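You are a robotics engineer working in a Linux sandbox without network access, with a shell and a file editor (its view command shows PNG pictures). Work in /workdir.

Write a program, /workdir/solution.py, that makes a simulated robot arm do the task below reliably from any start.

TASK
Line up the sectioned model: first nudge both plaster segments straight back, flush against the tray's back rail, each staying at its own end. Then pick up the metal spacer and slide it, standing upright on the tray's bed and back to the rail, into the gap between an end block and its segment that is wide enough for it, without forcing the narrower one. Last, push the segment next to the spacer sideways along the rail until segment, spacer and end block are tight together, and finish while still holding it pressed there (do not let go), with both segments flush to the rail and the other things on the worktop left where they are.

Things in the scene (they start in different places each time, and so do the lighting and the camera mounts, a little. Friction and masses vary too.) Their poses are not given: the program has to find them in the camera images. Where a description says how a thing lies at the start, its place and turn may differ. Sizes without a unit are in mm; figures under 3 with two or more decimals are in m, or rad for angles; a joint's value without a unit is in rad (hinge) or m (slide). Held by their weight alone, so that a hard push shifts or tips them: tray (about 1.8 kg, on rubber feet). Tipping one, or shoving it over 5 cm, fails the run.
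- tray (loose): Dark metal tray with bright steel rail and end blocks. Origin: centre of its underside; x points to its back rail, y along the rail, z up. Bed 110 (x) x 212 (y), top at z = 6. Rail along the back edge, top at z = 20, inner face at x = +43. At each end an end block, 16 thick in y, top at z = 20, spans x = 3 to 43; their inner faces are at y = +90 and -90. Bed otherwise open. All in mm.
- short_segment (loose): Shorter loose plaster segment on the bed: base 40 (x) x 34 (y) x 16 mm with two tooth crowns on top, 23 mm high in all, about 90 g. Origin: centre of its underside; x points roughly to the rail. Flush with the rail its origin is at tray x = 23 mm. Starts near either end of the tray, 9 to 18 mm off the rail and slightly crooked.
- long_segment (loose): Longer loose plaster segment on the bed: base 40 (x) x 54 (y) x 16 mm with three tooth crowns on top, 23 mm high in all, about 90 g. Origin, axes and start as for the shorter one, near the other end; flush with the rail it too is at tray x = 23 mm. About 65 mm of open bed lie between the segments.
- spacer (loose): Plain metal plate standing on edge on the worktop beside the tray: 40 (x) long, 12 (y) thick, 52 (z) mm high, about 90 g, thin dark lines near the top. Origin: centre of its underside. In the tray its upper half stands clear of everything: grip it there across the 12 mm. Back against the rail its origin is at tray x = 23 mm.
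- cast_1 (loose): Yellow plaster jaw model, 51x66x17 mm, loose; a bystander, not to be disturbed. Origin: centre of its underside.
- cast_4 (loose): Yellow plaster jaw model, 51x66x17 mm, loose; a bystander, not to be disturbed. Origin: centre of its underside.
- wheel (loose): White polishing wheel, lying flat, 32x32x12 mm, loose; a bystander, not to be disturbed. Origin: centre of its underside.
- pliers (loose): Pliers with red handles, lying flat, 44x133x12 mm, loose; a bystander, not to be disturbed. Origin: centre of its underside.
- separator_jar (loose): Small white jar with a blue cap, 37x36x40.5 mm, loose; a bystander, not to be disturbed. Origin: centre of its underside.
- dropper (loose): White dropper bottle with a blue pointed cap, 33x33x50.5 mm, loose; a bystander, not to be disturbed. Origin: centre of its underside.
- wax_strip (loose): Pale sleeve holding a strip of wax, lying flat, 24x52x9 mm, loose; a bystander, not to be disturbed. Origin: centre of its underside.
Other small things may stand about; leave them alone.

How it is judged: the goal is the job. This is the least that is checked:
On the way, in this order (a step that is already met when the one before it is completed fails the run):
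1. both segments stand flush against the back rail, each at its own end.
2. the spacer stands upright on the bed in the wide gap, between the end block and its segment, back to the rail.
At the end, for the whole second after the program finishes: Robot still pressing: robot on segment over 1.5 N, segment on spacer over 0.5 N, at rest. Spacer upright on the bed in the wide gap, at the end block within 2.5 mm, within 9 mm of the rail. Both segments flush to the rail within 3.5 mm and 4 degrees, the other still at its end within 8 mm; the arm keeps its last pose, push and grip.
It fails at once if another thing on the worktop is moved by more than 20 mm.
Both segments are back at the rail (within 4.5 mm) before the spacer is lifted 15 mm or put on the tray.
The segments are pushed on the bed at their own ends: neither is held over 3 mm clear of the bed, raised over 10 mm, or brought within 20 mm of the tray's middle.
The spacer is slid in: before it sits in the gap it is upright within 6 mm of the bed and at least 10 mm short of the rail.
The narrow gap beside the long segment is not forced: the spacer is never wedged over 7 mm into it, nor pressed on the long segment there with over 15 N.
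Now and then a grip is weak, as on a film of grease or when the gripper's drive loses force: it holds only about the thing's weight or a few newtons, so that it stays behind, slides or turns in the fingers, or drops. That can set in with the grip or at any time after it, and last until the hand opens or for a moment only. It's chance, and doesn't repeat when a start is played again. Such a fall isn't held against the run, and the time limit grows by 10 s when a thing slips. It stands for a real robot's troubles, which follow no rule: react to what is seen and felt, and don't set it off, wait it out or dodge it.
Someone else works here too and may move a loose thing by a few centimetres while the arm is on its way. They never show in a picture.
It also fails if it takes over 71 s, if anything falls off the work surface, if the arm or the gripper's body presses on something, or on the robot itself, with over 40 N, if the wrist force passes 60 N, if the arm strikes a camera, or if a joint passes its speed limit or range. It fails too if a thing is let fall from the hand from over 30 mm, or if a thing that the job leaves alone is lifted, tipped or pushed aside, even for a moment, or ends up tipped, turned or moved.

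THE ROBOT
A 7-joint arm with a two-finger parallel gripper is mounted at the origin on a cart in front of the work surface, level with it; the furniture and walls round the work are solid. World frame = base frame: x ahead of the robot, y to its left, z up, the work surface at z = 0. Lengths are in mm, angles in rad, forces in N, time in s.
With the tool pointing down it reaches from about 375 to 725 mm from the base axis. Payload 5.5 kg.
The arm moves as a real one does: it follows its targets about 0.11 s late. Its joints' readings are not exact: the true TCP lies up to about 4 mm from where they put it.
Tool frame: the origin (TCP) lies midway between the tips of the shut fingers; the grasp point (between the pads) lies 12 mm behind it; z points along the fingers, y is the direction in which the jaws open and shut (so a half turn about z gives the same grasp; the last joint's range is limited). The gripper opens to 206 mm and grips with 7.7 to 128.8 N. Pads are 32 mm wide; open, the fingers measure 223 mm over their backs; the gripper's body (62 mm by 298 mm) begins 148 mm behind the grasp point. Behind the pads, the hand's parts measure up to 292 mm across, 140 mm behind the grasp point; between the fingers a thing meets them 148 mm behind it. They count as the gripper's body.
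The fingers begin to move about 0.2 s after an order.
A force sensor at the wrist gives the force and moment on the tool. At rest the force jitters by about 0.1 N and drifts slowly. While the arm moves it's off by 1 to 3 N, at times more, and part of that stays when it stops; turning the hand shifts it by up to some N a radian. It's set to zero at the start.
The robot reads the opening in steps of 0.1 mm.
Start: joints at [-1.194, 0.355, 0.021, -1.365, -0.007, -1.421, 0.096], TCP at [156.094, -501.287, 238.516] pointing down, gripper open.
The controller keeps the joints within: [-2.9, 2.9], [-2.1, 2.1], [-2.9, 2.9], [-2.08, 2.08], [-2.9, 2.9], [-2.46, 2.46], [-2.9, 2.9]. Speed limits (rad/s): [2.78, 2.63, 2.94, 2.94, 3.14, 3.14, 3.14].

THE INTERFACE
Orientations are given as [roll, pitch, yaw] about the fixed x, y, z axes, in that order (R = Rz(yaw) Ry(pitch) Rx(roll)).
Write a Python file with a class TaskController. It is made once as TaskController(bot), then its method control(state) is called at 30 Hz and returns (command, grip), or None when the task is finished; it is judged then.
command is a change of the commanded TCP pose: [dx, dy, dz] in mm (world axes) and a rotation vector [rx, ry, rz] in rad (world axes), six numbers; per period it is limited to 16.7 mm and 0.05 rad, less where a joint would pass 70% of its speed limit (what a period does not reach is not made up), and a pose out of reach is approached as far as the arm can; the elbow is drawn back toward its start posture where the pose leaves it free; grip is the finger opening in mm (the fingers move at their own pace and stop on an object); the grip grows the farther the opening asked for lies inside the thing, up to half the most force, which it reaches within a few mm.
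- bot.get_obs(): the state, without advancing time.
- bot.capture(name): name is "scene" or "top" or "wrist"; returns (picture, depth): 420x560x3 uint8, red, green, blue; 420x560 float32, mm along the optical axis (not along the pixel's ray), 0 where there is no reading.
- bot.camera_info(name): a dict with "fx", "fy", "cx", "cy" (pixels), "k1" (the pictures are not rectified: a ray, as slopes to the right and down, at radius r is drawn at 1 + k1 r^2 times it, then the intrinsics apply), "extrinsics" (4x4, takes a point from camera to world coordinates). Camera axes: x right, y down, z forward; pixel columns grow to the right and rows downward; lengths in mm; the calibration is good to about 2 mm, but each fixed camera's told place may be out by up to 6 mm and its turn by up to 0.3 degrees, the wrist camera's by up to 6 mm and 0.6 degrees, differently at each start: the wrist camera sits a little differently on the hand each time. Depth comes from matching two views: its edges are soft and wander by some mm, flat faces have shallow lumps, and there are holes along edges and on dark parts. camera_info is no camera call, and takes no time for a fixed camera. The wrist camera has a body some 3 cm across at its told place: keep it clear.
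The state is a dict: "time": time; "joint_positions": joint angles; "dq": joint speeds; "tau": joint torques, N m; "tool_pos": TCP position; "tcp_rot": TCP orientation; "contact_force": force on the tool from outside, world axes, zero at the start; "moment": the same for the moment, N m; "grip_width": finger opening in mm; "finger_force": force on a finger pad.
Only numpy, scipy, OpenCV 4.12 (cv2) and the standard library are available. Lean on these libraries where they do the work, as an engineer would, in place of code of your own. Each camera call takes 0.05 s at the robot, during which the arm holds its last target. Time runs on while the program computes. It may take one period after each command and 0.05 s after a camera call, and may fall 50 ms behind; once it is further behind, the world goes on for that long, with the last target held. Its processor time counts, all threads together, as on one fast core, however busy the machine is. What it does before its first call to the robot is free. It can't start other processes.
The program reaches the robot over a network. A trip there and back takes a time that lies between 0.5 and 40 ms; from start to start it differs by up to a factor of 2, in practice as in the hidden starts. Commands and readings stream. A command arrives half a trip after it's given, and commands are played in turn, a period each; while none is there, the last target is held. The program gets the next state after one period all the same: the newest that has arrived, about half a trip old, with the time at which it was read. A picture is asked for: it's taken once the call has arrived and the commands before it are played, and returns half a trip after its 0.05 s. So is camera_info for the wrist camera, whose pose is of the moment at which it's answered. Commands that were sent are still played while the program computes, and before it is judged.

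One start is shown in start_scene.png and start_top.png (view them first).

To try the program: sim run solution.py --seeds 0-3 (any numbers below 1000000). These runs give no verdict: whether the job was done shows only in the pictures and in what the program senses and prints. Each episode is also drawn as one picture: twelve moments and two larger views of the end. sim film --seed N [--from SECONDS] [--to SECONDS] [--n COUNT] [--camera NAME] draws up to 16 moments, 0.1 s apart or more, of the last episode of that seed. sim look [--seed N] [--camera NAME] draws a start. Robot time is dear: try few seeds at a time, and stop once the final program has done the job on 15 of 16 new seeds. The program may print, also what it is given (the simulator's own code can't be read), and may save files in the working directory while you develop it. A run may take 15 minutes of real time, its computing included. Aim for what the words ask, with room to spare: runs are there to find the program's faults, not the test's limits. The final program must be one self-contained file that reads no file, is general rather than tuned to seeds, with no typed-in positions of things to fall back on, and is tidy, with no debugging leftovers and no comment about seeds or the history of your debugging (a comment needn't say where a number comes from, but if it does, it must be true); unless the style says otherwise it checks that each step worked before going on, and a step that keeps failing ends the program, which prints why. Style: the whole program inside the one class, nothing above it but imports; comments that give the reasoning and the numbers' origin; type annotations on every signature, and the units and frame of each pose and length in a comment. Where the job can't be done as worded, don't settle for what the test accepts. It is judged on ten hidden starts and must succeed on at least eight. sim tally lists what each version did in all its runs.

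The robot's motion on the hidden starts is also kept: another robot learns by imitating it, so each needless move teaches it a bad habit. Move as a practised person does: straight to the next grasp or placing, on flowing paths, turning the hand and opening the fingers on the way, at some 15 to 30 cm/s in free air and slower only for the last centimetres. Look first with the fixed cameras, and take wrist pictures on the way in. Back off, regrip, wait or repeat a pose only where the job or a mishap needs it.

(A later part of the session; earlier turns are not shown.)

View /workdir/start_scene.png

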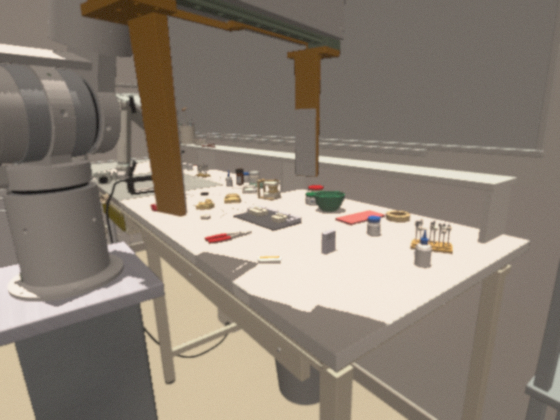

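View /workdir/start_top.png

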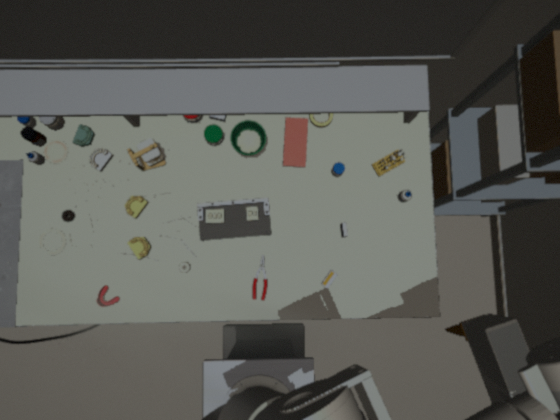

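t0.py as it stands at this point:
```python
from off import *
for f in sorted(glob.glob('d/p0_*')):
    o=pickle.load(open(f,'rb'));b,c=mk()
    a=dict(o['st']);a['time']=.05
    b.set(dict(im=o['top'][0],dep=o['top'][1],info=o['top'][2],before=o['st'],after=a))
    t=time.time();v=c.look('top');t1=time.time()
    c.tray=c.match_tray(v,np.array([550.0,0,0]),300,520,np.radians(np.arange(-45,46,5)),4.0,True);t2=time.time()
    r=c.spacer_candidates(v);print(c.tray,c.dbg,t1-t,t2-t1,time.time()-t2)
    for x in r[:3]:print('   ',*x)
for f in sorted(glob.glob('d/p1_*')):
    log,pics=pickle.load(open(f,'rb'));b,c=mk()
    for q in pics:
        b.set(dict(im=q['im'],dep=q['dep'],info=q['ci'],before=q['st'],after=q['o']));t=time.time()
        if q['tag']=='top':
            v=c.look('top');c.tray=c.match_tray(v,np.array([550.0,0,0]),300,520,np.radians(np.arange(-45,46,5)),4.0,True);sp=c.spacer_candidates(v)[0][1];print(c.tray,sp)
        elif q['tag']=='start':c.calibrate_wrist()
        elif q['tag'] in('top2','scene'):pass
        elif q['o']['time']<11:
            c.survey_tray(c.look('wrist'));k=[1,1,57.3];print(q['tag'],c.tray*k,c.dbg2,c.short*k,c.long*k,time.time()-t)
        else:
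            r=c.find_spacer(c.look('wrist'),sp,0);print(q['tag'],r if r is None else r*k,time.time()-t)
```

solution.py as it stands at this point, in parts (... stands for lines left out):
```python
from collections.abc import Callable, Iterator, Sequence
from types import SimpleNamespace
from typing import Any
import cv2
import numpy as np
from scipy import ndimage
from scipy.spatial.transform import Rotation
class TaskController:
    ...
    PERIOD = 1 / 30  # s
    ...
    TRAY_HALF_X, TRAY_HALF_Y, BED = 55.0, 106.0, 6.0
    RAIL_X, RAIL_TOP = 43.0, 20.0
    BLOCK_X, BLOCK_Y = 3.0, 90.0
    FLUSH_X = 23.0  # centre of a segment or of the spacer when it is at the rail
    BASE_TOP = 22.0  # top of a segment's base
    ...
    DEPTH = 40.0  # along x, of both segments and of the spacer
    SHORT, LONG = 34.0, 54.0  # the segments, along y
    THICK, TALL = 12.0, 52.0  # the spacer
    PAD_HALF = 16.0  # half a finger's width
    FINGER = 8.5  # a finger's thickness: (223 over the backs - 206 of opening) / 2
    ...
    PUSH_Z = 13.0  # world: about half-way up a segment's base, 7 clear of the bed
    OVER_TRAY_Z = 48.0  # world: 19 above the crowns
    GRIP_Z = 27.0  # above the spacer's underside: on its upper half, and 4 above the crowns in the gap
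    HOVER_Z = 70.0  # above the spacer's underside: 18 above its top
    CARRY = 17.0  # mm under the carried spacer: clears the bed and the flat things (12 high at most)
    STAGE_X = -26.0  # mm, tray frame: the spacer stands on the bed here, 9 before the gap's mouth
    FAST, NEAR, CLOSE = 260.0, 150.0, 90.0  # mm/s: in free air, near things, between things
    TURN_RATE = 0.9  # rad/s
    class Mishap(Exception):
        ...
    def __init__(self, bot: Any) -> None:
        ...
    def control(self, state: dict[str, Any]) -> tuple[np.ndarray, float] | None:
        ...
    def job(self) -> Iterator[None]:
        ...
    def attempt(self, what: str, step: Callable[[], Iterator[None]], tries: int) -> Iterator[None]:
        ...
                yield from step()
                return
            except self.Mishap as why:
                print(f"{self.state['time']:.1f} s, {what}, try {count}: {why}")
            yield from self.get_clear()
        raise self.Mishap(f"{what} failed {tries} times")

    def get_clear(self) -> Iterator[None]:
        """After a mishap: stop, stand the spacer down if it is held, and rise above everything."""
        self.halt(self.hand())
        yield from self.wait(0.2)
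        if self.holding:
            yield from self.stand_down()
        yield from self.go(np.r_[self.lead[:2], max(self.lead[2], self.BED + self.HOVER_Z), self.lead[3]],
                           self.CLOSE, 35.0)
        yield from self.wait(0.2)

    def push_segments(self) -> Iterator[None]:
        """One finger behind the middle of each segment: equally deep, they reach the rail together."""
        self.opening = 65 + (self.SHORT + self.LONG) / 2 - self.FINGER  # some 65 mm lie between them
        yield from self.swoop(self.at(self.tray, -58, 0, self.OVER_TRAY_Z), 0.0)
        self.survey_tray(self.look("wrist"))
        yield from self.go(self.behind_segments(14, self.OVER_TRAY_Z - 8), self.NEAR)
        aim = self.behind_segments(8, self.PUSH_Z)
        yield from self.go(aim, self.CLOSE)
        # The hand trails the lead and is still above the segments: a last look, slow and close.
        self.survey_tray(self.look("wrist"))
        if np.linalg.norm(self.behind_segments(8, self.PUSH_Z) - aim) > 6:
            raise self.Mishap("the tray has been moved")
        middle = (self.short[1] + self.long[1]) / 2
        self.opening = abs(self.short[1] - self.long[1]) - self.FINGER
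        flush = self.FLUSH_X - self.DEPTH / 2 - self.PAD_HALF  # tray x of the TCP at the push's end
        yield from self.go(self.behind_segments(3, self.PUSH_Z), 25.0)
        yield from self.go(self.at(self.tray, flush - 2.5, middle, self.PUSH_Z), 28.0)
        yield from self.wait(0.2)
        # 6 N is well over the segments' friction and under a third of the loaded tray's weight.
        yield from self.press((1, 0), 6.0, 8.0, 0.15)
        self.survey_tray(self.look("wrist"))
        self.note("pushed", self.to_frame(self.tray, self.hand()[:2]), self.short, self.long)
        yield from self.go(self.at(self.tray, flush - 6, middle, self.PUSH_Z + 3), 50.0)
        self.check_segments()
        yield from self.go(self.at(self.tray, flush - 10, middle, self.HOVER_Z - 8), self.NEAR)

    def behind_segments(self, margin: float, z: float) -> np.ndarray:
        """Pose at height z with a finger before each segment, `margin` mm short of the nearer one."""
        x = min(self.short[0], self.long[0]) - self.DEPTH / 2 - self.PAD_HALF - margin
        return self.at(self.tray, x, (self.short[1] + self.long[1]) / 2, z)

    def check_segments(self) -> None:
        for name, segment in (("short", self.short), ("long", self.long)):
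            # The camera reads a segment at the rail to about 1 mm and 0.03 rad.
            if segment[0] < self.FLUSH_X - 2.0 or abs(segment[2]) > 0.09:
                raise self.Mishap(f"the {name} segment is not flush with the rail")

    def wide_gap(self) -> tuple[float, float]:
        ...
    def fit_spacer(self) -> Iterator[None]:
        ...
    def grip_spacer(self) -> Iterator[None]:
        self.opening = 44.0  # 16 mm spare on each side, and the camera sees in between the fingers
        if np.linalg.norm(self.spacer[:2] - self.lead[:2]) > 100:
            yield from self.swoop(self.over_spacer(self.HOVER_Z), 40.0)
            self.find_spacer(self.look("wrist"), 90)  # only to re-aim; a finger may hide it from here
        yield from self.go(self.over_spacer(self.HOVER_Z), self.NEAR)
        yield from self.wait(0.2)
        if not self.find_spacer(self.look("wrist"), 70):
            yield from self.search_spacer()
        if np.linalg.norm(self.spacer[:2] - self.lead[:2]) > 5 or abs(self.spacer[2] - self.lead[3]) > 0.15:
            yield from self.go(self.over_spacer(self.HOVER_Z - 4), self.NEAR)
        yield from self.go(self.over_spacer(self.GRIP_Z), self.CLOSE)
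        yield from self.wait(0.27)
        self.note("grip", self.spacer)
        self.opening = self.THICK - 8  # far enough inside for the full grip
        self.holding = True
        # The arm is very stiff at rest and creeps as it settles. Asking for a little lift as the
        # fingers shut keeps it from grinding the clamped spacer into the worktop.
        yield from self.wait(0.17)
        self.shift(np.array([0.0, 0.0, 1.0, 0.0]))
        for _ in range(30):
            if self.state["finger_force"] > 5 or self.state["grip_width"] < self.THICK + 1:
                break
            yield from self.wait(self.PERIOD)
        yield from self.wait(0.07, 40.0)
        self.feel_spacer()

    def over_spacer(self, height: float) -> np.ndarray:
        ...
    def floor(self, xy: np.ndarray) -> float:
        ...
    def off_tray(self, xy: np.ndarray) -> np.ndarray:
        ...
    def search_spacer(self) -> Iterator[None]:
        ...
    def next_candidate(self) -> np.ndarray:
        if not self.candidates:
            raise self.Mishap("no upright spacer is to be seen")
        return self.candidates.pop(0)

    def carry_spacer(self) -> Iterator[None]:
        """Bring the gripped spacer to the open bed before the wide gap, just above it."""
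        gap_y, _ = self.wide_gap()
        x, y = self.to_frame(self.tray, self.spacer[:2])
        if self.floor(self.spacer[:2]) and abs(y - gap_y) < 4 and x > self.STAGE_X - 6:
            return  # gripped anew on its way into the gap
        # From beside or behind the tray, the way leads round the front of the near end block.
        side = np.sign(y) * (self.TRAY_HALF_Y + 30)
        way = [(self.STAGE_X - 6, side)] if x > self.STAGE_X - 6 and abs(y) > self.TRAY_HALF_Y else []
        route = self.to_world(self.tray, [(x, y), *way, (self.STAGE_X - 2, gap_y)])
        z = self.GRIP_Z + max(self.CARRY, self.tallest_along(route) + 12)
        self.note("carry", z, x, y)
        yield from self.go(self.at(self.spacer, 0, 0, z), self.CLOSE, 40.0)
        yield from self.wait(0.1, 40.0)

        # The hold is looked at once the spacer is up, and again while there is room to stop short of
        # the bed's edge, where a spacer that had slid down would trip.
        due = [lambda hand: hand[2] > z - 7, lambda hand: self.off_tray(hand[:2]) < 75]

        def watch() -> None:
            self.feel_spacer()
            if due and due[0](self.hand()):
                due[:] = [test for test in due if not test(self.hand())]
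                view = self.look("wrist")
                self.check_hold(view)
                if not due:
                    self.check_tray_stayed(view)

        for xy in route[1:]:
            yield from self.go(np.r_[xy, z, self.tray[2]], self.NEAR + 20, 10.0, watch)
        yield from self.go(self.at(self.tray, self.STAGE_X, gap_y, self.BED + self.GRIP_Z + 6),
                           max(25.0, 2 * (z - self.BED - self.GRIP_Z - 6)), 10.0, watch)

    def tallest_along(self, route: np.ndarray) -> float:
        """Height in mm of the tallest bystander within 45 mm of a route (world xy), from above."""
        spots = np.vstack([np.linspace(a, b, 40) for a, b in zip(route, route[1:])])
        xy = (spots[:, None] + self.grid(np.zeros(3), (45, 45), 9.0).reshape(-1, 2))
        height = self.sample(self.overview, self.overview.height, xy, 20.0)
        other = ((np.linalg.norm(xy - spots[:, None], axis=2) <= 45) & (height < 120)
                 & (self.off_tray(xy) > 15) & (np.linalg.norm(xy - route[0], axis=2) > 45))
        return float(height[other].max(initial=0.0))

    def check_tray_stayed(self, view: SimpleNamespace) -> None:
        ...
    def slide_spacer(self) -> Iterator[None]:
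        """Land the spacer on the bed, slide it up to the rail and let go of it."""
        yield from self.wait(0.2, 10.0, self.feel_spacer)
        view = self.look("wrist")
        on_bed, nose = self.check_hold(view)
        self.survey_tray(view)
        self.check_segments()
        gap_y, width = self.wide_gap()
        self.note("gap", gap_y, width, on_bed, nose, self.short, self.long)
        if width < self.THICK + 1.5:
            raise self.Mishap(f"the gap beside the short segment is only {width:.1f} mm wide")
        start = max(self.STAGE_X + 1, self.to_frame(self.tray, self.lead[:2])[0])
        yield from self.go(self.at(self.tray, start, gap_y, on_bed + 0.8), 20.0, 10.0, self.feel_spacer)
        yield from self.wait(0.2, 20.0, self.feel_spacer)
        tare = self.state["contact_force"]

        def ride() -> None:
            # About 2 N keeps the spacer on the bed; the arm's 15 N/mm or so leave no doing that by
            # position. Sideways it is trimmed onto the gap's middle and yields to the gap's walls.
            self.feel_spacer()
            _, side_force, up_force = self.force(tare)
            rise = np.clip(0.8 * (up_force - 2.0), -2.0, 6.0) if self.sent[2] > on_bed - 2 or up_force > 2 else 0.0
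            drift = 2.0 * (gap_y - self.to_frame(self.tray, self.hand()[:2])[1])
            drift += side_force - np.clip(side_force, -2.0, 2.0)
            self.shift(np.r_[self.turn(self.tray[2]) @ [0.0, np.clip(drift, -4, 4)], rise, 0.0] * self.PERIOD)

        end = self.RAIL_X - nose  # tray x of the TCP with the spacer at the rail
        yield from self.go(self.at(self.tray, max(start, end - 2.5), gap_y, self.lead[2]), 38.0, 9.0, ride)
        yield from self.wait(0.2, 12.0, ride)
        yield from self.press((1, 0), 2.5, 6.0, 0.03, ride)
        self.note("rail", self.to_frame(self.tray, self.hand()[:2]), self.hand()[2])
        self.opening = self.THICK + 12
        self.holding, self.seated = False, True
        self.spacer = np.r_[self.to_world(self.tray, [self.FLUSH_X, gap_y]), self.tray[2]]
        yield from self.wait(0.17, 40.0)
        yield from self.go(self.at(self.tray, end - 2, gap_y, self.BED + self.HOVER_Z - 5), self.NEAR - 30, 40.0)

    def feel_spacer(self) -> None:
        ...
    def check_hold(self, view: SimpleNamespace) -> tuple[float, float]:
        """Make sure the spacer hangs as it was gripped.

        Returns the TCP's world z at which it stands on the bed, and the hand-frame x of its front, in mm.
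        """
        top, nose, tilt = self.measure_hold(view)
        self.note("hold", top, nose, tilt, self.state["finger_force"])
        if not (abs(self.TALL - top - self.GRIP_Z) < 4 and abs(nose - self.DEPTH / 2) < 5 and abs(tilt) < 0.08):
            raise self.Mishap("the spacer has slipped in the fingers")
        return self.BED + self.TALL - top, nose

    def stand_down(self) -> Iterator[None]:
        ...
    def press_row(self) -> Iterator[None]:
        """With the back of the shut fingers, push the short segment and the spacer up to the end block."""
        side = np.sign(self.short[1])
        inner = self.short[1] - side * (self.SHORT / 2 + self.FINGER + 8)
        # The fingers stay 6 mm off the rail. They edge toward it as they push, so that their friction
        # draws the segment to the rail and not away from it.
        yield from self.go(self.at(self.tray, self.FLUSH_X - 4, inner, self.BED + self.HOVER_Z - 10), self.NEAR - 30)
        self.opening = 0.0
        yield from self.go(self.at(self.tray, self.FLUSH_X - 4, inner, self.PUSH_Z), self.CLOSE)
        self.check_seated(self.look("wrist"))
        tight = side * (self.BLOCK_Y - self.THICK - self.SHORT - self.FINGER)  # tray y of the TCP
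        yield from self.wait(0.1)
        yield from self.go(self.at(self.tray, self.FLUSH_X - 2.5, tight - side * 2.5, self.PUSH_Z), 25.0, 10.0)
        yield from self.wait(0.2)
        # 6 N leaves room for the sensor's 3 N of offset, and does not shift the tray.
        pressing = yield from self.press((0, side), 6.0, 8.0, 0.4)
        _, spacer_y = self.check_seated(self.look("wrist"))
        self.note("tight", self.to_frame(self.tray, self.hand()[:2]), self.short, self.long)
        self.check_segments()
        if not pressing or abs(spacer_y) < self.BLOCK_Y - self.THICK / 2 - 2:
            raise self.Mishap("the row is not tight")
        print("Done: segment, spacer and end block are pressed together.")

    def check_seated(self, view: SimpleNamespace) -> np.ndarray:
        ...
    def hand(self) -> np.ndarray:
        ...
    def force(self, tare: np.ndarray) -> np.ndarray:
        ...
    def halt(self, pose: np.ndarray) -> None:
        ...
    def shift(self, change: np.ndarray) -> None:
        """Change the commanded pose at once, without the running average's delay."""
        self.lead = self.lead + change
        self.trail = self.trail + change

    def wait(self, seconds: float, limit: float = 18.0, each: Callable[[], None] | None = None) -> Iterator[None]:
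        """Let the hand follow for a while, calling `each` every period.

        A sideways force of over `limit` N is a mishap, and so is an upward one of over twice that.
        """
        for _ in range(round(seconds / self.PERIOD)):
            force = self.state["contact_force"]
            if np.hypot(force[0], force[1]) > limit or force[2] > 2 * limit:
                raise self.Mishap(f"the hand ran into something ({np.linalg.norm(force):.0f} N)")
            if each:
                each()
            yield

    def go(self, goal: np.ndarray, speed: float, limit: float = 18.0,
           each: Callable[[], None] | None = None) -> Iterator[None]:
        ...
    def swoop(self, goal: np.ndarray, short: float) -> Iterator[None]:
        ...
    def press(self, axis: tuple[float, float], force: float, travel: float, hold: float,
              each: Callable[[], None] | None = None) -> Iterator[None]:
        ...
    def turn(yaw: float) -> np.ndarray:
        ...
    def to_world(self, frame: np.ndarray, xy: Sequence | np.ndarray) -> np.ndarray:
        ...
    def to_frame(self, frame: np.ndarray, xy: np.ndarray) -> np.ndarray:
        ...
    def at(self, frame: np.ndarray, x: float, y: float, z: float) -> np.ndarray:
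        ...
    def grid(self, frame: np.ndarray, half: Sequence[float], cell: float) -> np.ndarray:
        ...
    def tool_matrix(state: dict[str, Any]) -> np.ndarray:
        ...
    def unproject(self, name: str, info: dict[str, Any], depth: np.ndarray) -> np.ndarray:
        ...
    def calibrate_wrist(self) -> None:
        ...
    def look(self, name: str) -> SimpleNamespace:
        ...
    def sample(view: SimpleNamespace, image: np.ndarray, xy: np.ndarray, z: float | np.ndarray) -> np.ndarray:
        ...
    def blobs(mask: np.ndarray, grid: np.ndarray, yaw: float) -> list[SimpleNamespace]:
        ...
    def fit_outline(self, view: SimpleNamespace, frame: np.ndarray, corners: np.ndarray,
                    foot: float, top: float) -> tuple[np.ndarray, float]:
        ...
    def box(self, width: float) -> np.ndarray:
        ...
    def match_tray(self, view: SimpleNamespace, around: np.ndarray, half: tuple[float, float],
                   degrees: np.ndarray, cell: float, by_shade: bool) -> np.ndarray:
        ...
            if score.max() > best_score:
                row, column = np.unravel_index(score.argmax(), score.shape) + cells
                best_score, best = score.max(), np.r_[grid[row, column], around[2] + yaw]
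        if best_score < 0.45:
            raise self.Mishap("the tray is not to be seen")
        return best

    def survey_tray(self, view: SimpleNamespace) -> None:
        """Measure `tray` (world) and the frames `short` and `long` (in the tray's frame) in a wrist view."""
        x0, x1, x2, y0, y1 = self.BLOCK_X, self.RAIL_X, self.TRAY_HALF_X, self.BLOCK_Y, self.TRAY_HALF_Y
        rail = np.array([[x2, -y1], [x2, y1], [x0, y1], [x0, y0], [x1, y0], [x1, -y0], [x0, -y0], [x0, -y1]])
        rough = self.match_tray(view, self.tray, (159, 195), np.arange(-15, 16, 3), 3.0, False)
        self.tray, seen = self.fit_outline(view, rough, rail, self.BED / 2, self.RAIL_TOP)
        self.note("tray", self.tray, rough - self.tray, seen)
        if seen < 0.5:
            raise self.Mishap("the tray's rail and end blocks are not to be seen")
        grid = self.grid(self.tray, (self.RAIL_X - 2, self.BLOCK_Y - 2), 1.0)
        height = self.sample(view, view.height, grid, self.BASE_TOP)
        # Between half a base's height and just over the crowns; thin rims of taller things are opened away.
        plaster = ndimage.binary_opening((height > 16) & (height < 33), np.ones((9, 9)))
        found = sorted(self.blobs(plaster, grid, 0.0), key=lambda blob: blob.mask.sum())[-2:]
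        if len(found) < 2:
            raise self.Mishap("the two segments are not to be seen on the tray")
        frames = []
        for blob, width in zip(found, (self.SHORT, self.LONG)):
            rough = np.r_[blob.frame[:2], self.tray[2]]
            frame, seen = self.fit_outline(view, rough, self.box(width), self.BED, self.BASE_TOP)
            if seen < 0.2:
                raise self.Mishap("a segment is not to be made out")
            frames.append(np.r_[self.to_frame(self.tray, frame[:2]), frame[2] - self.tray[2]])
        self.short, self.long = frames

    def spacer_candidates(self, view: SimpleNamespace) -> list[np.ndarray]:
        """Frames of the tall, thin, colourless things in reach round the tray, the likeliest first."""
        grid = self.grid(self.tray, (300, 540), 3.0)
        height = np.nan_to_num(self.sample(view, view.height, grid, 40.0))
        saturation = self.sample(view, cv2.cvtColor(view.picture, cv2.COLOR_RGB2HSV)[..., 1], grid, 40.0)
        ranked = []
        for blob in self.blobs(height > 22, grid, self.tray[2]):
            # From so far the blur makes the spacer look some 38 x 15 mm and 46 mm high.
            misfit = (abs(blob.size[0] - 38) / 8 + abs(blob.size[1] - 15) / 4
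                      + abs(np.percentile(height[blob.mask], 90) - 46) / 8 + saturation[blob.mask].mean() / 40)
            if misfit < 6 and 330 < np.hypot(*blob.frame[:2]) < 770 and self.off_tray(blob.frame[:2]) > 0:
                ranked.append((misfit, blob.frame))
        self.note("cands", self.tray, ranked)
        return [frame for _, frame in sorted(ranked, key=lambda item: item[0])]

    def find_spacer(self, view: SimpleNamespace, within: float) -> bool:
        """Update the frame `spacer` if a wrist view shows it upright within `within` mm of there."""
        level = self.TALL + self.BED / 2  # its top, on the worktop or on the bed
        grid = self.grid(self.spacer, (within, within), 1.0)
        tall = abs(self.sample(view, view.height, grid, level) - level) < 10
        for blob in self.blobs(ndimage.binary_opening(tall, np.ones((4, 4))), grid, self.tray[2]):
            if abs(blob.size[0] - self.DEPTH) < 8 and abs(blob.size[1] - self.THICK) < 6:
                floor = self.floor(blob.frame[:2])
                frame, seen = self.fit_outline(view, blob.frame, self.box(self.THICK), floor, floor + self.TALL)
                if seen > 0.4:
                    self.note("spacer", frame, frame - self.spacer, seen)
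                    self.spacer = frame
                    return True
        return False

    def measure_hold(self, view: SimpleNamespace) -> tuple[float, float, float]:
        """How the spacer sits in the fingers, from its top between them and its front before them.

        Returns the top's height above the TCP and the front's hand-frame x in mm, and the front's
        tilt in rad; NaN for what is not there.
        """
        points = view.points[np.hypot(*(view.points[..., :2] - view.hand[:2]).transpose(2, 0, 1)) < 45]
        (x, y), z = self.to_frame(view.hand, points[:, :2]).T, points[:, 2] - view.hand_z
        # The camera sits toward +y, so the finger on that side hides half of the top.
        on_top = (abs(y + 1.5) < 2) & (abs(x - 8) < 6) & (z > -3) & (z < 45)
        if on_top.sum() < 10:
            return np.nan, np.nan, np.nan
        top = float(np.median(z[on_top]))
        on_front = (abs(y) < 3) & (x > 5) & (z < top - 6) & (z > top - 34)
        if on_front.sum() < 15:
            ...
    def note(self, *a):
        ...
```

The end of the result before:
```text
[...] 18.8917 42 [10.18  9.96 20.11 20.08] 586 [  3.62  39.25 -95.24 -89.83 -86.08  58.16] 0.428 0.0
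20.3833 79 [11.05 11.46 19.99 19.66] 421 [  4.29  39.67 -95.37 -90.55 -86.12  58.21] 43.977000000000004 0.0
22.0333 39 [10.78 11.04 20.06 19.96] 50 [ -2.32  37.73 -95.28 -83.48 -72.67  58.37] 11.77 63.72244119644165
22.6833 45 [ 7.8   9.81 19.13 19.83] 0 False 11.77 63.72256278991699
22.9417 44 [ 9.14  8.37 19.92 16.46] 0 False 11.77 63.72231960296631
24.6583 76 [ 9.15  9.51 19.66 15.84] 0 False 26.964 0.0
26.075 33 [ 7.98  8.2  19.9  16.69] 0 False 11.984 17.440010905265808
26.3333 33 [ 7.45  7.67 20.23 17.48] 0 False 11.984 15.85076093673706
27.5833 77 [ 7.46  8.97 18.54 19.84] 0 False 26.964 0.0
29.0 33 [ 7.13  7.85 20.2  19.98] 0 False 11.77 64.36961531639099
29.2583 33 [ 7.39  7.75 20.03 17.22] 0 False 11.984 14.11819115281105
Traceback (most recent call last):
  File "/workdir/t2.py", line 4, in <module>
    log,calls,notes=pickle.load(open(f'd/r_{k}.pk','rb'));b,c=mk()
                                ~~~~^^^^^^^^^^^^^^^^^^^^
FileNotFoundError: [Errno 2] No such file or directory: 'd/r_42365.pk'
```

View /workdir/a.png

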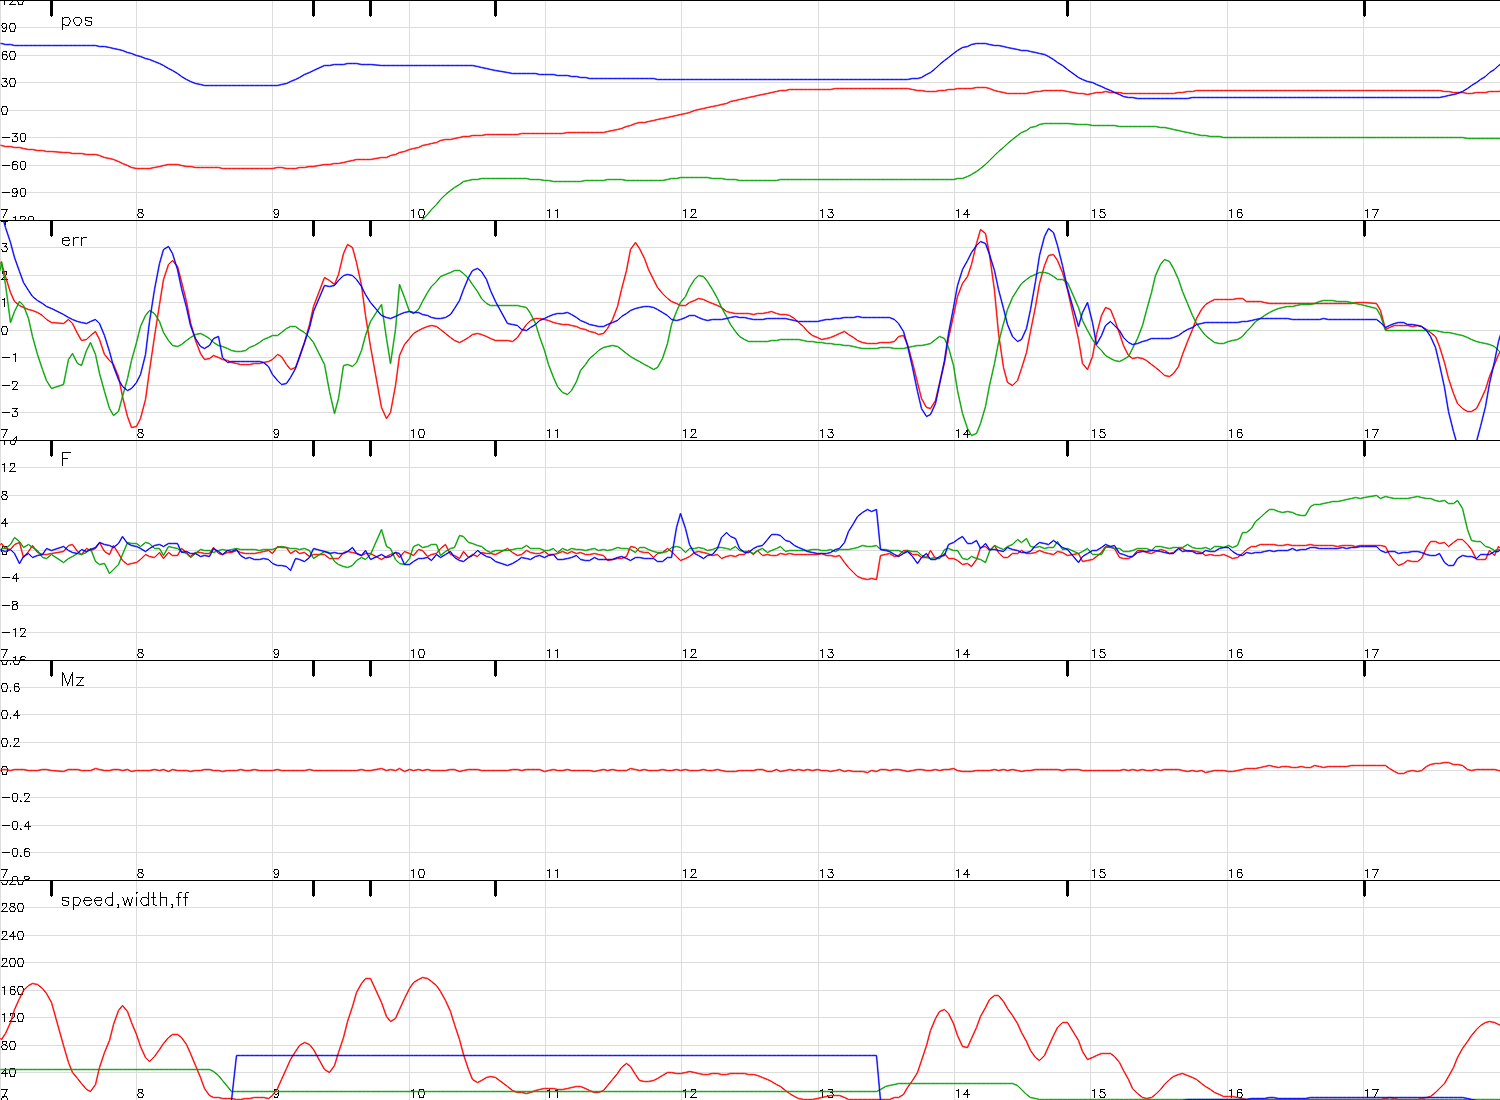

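```bash
cd /workdir; cat > ed.py <<'E'
import re
s=open('solution.py').read()
def rep(a,b):
    global s
    assert s.count(a)==1,(s.count(a),a)
    s=s.replace(a,b)
def fn(name,new):
    global s
    m=re.search(r'    def '+name+r'\(.*?(?=\n    def |\n    @|\n    # -----|\Z)',s,re.S);assert m,name
    s=s[:m.start()]+new.lstrip('\n')+s[m.end():]
def save(): open('solution.py','w').write(s)
E
cat > e1.py <<'E'
from ed import *
fn('get_clear','''
    def get_clear(self) -> Iterator[None]:
        """After a mishap: stop, stand the spacer down if it is held, and rise above everything."""
        self.halt(self.hand())
        force = self.state["contact_force"]
        if np.linalg.norm(force) > 4:  # give way first: rising under load would drag things up
            self.shift(np.r_[4 * force / np.linalg.norm(force), 0.0])
        yield from self.wait(0.35, np.inf)
        if self.holding:
            yield from self.stand_down()
        yield from self.go(np.r_[self.lead[:2], max(self.lead[2], self.BED + self.HOVER_Z), self.lead[3]],
                           self.CLOSE, 35.0)
        yield from self.wait(0.2)
''')
rep('''        self.survey_tray(self.look("wrist"))
        self.note("pushed", self.to_frame(self.tray, self.hand()[:2]), self.short, self.long)
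        yield from self.go(self.at(self.tray, flush - 6, middle, self.PUSH_Z + 3), 50.0)
        self.check_segments()
        yield from self.go(self.at(self.tray, flush - 10, middle, self.HOVER_Z - 8), self.NEAR)
''','''        view = self.look("wrist")
        self.survey_tray(view)
        self.check_flush(view)
        self.note("pushed", self.to_frame(self.tray, self.hand()[:2]), self.short, self.long)
        # Off the segments before rising, or the fingers' friction would lift them.
        yield from self.go(self.at(self.tray, flush - 8, middle, self.PUSH_Z), 50.0)
        yield from self.go(self.at(self.tray, flush - 10, middle, self.HOVER_Z - 8), self.NEAR)
''')
fn('check_segments','''
    def check_flush(self, view: SimpleNamespace) -> None:
        """Make sure that no slit shows between the rail and either end of either segment."""
        for name, segment, width in (("short", self.short, self.SHORT), ("long", self.long, self.LONG)):
            for end in (-1, 1):
                spot = self.to_world(self.tray, [self.RAIL_X - 3, segment[1] + end * (width / 2 - 9)])
                grid = self.grid(np.r_[spot, self.tray[2]], (6, 3), 0.5)
                dip = np.median(self.sample(view, view.height, grid, self.RAIL_TOP).min(0))
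                # Through the blur a slit of 3 mm dips to 10 mm in height; without one it reads 19 to 20.
                if not dip > 13.5:
                    raise self.Mishap(f"the {name} segment is not flush with the rail")
''')
rep('''        yield from self.wait(0.07, 40.0)
        self.feel_spacer()
''','''        self.gripped_at = self.hand()[2] - self.floor(self.spacer[:2])  # TCP above its underside, mm
        yield from self.wait(0.07, 40.0)
        self.feel_spacer()
''')
rep('''        return self.candidates.pop(0)
''','''        self.first_seen = self.candidates.pop(0)  # where the overview shows the spacer
        return self.first_seen
''')
rep('''abs(y - gap_y) < 4 and x > self.STAGE_X - 6:''','''abs(y - gap_y) < 10 and x > self.STAGE_X - 6:''')
rep('''        z = self.GRIP_Z + max(self.CARRY, self.tallest_along(route) + 12)
''','''        tallest = self.tallest_along(route)  # up to 14 mm it is a flat thing, or the depth's lumps
        z = self.GRIP_Z + (tallest + 14 if tallest > 14 else self.CARRY)
''')
rep('''        yield from self.wait(0.1, 40.0)

''','''        yield from self.wait(0.07, 40.0)

''')
rep('''np.linalg.norm(xy - route[0], axis=2) > 45))''','''np.linalg.norm(xy - self.first_seen[:2], axis=2) > 38))''')
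rep('''        self.check_segments()
        gap_y, width''','''        self.check_flush(view)
        gap_y, width''')
rep('''        yield from self.go(self.at(self.tray, start, gap_y, on_bed + 0.8), 20.0, 10.0, self.feel_spacer)
        yield from self.wait(0.2, 20.0, self.feel_spacer)
        tare = self.state["contact_force"]

        def ride() -> None:
            # About 2 N keeps the spacer on the bed; the arm's 15 N/mm or so leave no doing that by
            # position. Sideways it is trimmed onto the gap's middle and yields to the gap's walls.
            self.feel_spacer()
            _, side_force, up_force = self.force(tare)
            rise = np.clip(0.8 * (up_force - 2.0), -2.0, 6.0) if self.sent[2] > on_bed - 2 or up_force > 2 else 0.0
            drift = 2.0 * (gap_y - self.to_frame(self.tray, self.hand()[:2])[1])
            drift += side_force - np.clip(side_force, -2.0, 2.0)
            self.shift(np.r_[self.turn(self.tray[2]) @ [0.0, np.clip(drift, -4, 4)], rise, 0.0] * self.PERIOD)
''','''        # Metal meets metal at over 100 N/mm, so the last millimetre down is left to the force.
        yield from self.go(self.at(self.tray, start, gap_y, on_bed + 1.1), 22.0, 10.0, self.feel_spacer)
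        yield from self.wait(0.33, 20.0, self.feel_spacer)
        tare = self.state["contact_force"]
        trim = 0.0  # mm along tray y, against the joints' friction, which makes the hand stray 2 mm

        def ride() -> None:
            """Keep about 2 N on the bed, keep to the gap's middle and yield to its walls."""
            nonlocal trim
            self.feel_spacer()
            _, side_force, up_force = self.force(tare)
            lowest = -1.8 if self.sent[2] > on_bed - 2 else 0.0  # mm/s; a weak grip never builds up 2 N
            rise = np.clip(0.7 * (up_force - 2.0) - 0.4, lowest, 5.0) * self.PERIOD
            change = 0.3 * (0.6 * (gap_y - self.to_frame(self.tray, self.hand()[:2])[1]) - trim)
            trim += change
            change += np.clip(side_force - np.clip(side_force, -2.0, 2.0), -4.0, 4.0) * self.PERIOD
            self.shift(np.r_[self.turn(self.tray[2]) @ [0.0, change], rise, 0.0])
''')
rep('''        return self.BED + self.TALL - top, nose
''','''        return self.BED + max(self.TALL - top, self.gripped_at), nose
''')
rep('''        _, spacer_y = self.check_seated(self.look("wrist"))
        self.note("tight", self.to_frame(self.tray, self.hand()[:2]), self.short, self.long)
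        self.check_segments()
        if not pressing or abs(spacer_y) < self.BLOCK_Y - self.THICK / 2 - 2:
            raise self.Mishap("the row is not tight")
''','''        self.short[1] = self.to_frame(self.tray, self.hand()[:2])[1] + side * (self.FINGER + self.SHORT / 2)
        self.check_seated(self.look("wrist"))
        self.note("tight", self.to_frame(self.tray, self.hand()[:2]), self.state["contact_force"])
        if not pressing or self.wide_gap()[1] > self.THICK + 2.5:
            raise self.Mishap("the row is not tight")
''')
fn('check_seated','''
    def check_seated(self, view: SimpleNamespace) -> None:
        """Make sure the spacer stands in the wide gap, and it and the segments are at the rail."""
        self.locate_tray(view)
        # The gripper's body hides the near end of its top from here; the end at the rail is enough.
        top = view.points[abs(view.height - self.BED - self.TALL) < 3]
        x, y = self.to_frame(self.tray, top[:, :2]).T
        y = y - self.wide_gap()[0]
        there = (abs(y) < 14) & (x > 0) & (x < self.TRAY_HALF_X)
        self.note("seated", there.sum(), there.any() and np.r_[np.percentile(x[there], 97), np.median(y[there])])
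        if there.sum() < 150 or np.percentile(x[there], 97) < self.RAIL_X - 5 or abs(np.median(y[there])) > 5:
            self.seated = False
            raise self.Mishap("the spacer does not stand in the gap at the rail")
        self.check_flush(view)
''')
rep('''an upward one of over twice that.''','''an upward one of 20 N more than that.''')
rep('force[2] > 2 * limit','force[2] > limit + 20')
rep('''    def survey_tray(self, view: SimpleNamespace) -> None:
        """Measure `tray` (world) and the frames `short` and `long` (in the tray's frame) in a wrist view."""
''','''    def locate_tray(self, view: SimpleNamespace) -> None:
        """Measure the frame `tray` by its rail and end blocks in a wrist view."""
''')
rep('''are not to be seen")
        grid = self.grid(self.tray, (self.RAIL_X''','''are not to be seen")

    def survey_tray(self, view: SimpleNamespace) -> None:
        """Measure the frame `tray`, and the segments' frames `short` and `long` within it, in a wrist view."""
        self.locate_tray(view)
        grid = self.grid(self.tray, (self.RAIL_X''')
fn('find_spacer','''
    def find_spacer(self, view: SimpleNamespace, within: float) -> bool:
        """Update the frame `spacer` if a wrist view shows it upright within `within` mm of there."""
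        level = self.TALL + self.BED / 2  # its top, on the worktop or on the bed
        grid = self.grid(self.spacer, (within, within), 1.0)
        height = self.sample(view, view.height, grid, level)
        for blob in self.blobs(ndimage.binary_opening(abs(height - level) < 10, np.ones((4, 4))), grid, self.tray[2]):
            floor = self.floor(blob.frame[:2])
            # Its size alone would also fit a stretch of a bowl's rim, but that is not flat and grey.
            flat = np.mean(abs(height[blob.mask] - floor - self.TALL) < 2.5) > 0.55
            if (flat and abs(blob.size[0] - self.DEPTH) < 7 and abs(blob.size[1] - self.THICK - 1) < 5
                    and self.tint(view, grid, level)[blob.mask].mean() < 0.25):
                frame, seen = self.fit_outline(view, blob.frame, self.box(self.THICK), floor, floor + self.TALL)
                if seen > 0.4:
                    self.note("spacer", frame, frame - self.spacer, seen, blob.size, np.mean(abs(height[blob.mask] - floor - self.TALL) < 2.5), self.tint(view, grid, level)[blob.mask].mean())
                    self.spacer = frame
                    return True
        return False

    def tint(self, view: SimpleNamespace, xy: np.ndarray, z: float) -> np.ndarray:
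        """Saturation (0 to 1) at the world points (xy, z), with the light's colour taken from the worktop."""
        white = np.median(view.picture[::8, ::8][abs(view.height[::8, ::8]) < 3], 0)
        colour = self.sample(view, view.picture, xy, z) / white
        return 1 - colour.min(2) / np.maximum(colour.max(2), 0.01)
''')
rep('''        saturation = self.sample(view, cv2.cvtColor(view.picture, cv2.COLOR_RGB2HSV)[..., 1], grid, 40.0)
''','''        tint = self.tint(view, grid, 40.0)
''')
rep('saturation[blob.mask].mean() / 40)','tint[blob.mask].mean() / 0.12)')
rep('misfit < 6','misfit < 6')
save()
E
python3 e1.py; cat > mk.sh <<'E'
cat solution.py devtail.py > dev.py
E
sh mk.sh; sed -i 's/r=c.spacer_candidates(v);/c.note=print;r=c.spacer_candidates(v);r=[];/; /^for f in sorted(glob.glob(.d\/p1/,$d' t0.py; python3 t0.py;  sim run dev.py --seeds 2-5
```

```text
seed 2: ran (18.36 s, 0.16 s of it while the program computed)
  peaks (forces smoothed over 0.04 s; joint_speed as a share of its limit): {'wrist_N': 10.04, 'joint_speed': 0.24}; upsets: ['spacer was moved 19 mm at 6.5 s']
  printed:
    0.00 cands [586.   -16.    -0.17] [(np.float64(2.118767167132502), array([ 506.38, -329.94,    0.01]))]
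    2.92 tray [575.8  -18.1   -0.21] [ 0.82  0.71 -0.02] 0.9967105263157895
    3.33 tray [575.8  -17.92  -0.21] [-0.   -0.19 -0.  ] 1.0
    5.09 tray [575.85 -17.88  -0.21] [-0.05 -0.04  0.  ] 0.8453947368421053
    5.09 pushed [-13.37  -1.02] [ 21.58 -53.33   0.02] [22.84 54.97 -0.01]
    6.91 spacer [ 516.92 -336.29    0.23] [10.54 -6.34  0.22] 1.0 [38.87 12.36] 0.7857142857142857 0.06991448214224293
    7.46 spacer [ 516.54 -336.12    0.17] [-0.38  0.17 -0.05] 0.6730769230769231 [37.38 11.86] 0.8119469026548672 0.06814246882388954
    8.24 grip [ 516.54 -336.12    0.17]
    8.68 carry 44.0 8.627482984862308 -323.61071024502587
    9.18 hold 25.596989353312267 21.21141456135007 0.005091346432298738 64.37425374984741
    10.17 hold 25.054958704927174 21.43975447827195 -0.009837395066207781 64.37371373176575
    10.17 tray? [0. 0. 0.]
    10.88 hold 24.924245418935435 21.665062633629066 -0.022109619743571965 64.37317728996277
    10.88 tray [576.31 -17.8   -0.21] [-0.46 -0.08 -0.  ] 0.8092105263157895
    10.88 gap -80.08900312471788 19.821993750564246 33.13358841272802 21.665062633629066 [ 23.   -53.18   0.02] [23.01 56.16  0.03]
    13.47 rail [ 21.55 -80.24] 33.49988701790643
    15.07 tray [576.45 -17.68  -0.21] [-0.14 -0.11 -0.  ] 0.7006578947368421
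    15.07 seated 552 [41.61 -0.01]
    16.96 tray [576.14 -17.25  -0.21] [ 0.31 -0.43  0.  ] 0.680921052631579
    16.96 seated 666 [42.14  0.17]
    16.96 tight [ 20.7  -35.58] [-0.73  7.29  5.42]
    Done: segment, spacer and end block are pressed together.
    log 40773
seed 3: ran (18.14 s, 0.11 s of it while the program computed)
  peaks (forces smoothed over 0.04 s; joint_speed as a share of its limit): {'wrist_N': 9.02, 'joint_speed': 0.21}; upsets: ['spacer was moved 25 mm at 1.5 s']
  printed:
    0.00 cands [566.     8.     0.09] [(np.float64(2.1063378924486273), array([ 520.31, -232.48,    0.06]))]
    2.88 tray [560.37  14.64   0.04] [-0.87 -1.18 -0.  ] 1.0
    3.33 tray [559.8   14.29   0.04] [ 0.57  0.34 -0.  ] 1.0
    5.39 tray [560.48  14.92   0.04] [-0.68 -0.63  0.  ] 0.8421052631578947
    5.39 pushed [-12.74  -1.71] [ 22.81 -54.63   0.02] [23.61 54.86  0.01]
    7.49 spacer [ 504.95 -204.15   -0.04] [-15.36  28.33  -0.09] 0.9423076923076923 [36.89 10.17] 0.8364611260053619 0.05697680888198914
    8.45 grip [ 504.95 -204.15   -0.04]
    8.88 carry 44.0 -63.777199569001965 -216.8118890302805
    9.35 hold 25.14691450639875 20.506484345408662 0.005079709743615873 64.38572287559509
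    9.73 hold 25.280823562594463 20.03987017824227 -0.009249396228191951 64.38593745231628
    9.73 tray? [0. 0. 0.]
    10.45 hold 25.351887712675122 20.1467153641695 -0.0052991160334910645 64.38626289367676
    10.45 tray [560.64  14.42   0.04] [-0.16  0.5   0.  ] 0.8256578947368421
    10.45 gap -80.67077819241511 18.658443615169773 32.853931213246526 20.1467153641695 [ 22.6  -54.34   0.02] [23.99 55.62 -0.01]
    13.07 rail [ 23.13 -80.94] 33.129086942070394
    14.68 tray [560.85  15.1    0.03] [-0.21 -0.68  0.  ] 0.6644736842105263
    14.68 seated 594 [42.39  0.03]
    16.79 tray [560.94  14.97   0.04] [-0.09  0.13 -0.  ] 0.6776315789473685
    16.79 seated 621 [41.41  0.94]
    16.79 tight [ 21.26 -35.3 ] [0.67 7.68 0.44]
    Done: segment, spacer and end block are pressed together.
    log 42299
seed 4: ran (22.07 s, 0.11 s of it while the program computed)
  peaks (forces smoothed over 0.04 s; joint_speed as a share of its limit): {'wrist_N': 24.67, 'joint_speed': 0.32}
  printed:
    0.00 cands [622.    -4.    -0.26] [(np.float64(1.6592949092175808), array([ 524.7 , -278.65,    0.19])), (np.float64(5.687230896039861), array([ 544.89, -406.01,   -1.36]))]
    3.05 tray [625.68  -6.03  -0.21] [-0.79  1.25  0.  ] 0.993421052631579
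    3.57 tray [625.03  -5.65  -0.21] [ 0.65 -0.37  0.  ] 1.0
    5.36 tray [626.13  -5.8   -0.21] [-1.1   0.15 -0.  ] 0.8355263157894737
    5.36 pushed [-13.16  -1.1 ] [ 23.01 -54.66   0.02] [23.18 54.6   0.01]
    7.60 spacer [ 528.91 -279.12    0.31] [ 4.22 -0.47  0.11] 0.6730769230769231 [37.2  11.52] 0.8097447795823666 0.040367688916668754
    8.38 grip [ 528.91 -279.12    0.31]
    8.82 carry 44.0 -37.21596764247579 -287.6937224410239
    9.32 hold 25.552600106369276 21.86787002076089 -0.014254453909593267 64.39719915390015
    10.07 hold 25.311608830072863 21.27219554219348 -0.02998199059590236 64.39657688140869
    10.07 tray? [0. 0. 0.]
    10.79 hold 25.54038950036233 21.118620376215443 -0.014702268086629808 64.39743161201477
    10.79 tray [626.29  -5.37  -0.21] [-0.15 -0.43 -0.  ] 0.8421052631578947
    10.79 gap -80.84800655163767 18.303986896724666 33.028952305435496 21.118620376215443 [ 23.41 -54.7   -0.02] [23.15 55.52 -0.  ]
    11.8 s, fitting the spacer, try 1: the hand ran into something (36 N)
    12.14 stand down 25.347924469508996 -0.019991682692463097 3.9617258209346264
    13.66 spacer [586.46 -81.21  -0.16] [ 0.62 -1.27  0.05] 1.0 [39.5  11.96] 0.7542372881355932 0.05975277457377659
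    14.45 grip [586.46 -81.21  -0.16]
    15.08 hold 25.32252069089138 19.672260678978773 -0.01967599530992694 64.33863759040833
    15.08 tray [626.14  -5.39  -0.21] [ 0.14  0.01 -0.  ] 0.8289473684210527
    15.08 gap -80.80319830769369 18.393603384612618 33.16303301769207 19.672260678978773 [ 23.17 -54.61   0.  ] [23.38 55.36 -0.01]
    17.50 rail [ 23.21 -81.05] 33.028039828402704
    19.10 tray [626.24  -5.28  -0.22] [-0.1  -0.1   0.01] 0.7006578947368421
    19.10 seated 583 [42.54  0.85]
    20.72 tray [625.95  -5.44  -0.21] [ 0.29  0.16 -0.  ] 0.6743421052631579
    20.72 seated 525 [41.95  0.78]
    20.72 tight [ 20.76 -35.37] [0.82 5.65 5.23]
    Done: segment, spacer and end block are pressed together.
    log 42365
seed 5: ran (19.45 s, 0.11 s of it while the program computed)
  peaks (forces smoothed over 0.04 s; joint_speed as a share of its limit): {'wrist_N': 9.49, 'joint_speed': 0.24}
  printed:
    0.00 cands [622.    40.    -0.09] [(np.float64(5.812809978539962), array([ 559.69, -478.32,   -0.93])), (np.float64(1.3027711407255325), array([ 602.59, -251.27,   -0.29]))]
    3.15 tray [620.59  40.75  -0.11] [-1.58 -0.49  0.02] 1.0
    3.61 tray [620.66  40.94  -0.11] [-0.07 -0.2   0.  ] 1.0
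    5.56 tray [621.02  40.74  -0.11] [-0.36  0.21 -0.  ] 0.8421052631578947
    5.56 pushed [-12.99  -0.35] [22.6  55.62 -0.03] [ 23.59 -53.28   0.01]
    7.28 spacer [ 600.9  -244.7    -0.07] [-1.69  6.57  0.22] 1.0 [36.83 11.17] 0.7780429594272077 0.03527438055480894
    7.77 spacer [ 600.52 -246.14   -0.09] [-0.38 -1.44 -0.01] 0.6730769230769231 [38.63 10.96] 0.7819025522041764 0.033079798131906146
    8.55 grip [ 600.52 -246.14   -0.09]
    8.98 carry 44.0 10.554909140208137 -287.4156392683932
    9.48 hold 24.92237116707092 20.223800947850773 -0.006699446791833708 64.2802619934082
    10.28 hold 24.865447222110006 20.613462265637516 0.0036914993290973644 64.2807126045227
    10.28 tray? [-0.32 -2.98  0.  ]
    11.93 hold 25.050915474478998 20.94199558762505 0.0021877560996948113 64.2802619934082
    11.93 tray [620.92  40.46  -0.11] [0.11 0.27 0.  ] 0.8223684210526315
    11.93 gap 81.18372748295002 17.632545034099948 33.19337810591954 20.94199558762505 [23.43 55.37 -0.  ] [ 23.19 -53.32   0.01]
    14.57 rail [22.67 81.02] 33.384227313039275
    16.18 tray [621.57  41.08  -0.11] [-0.31  2.36 -0.  ] 0.743421052631579
    16.18 seated 500 [41.95 -1.7 ]
    18.10 tray [621.24  40.59  -0.11] [ 0.33  0.49 -0.  ] 0.7039473684210527
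    18.10 seated 457 [41.39 -0.32]
    18.10 tight [21.05 35.24] [-0.34 -6.45  0.5 ]
    Done: segment, spacer and end block are pressed together.
    log 39807
seed 2 drawn, picture: /workdir/pics/film_19_2.png
seed 3 drawn, picture: /workdir/pics/film_19_3.png
seed 4 drawn, picture: /workdir/pics/film_19_4.png
seed 5 drawn, picture: /workdir/pics/film_19_5.png
4 run
Traceback (most recent call last):
  File "/workdir/t0.py", line 7, in <module>
    c.tray=c.match_tray(v,np.array([550.0,0,0]),300,520,np.radians(np.arange(-45,46,5)),4.0,True);t2=time.time()
           ~~~~~~~~~~~~^^^^^^^^^^^^^^^^^^^^^^^^^^^^^^^^^^^^^^^^^^^^^^^^^^^^^^^^^^^^^^^^^^^^^^^^^^
TypeError: TaskController.match_tray() takes 7 positional arguments but 8 were given
```

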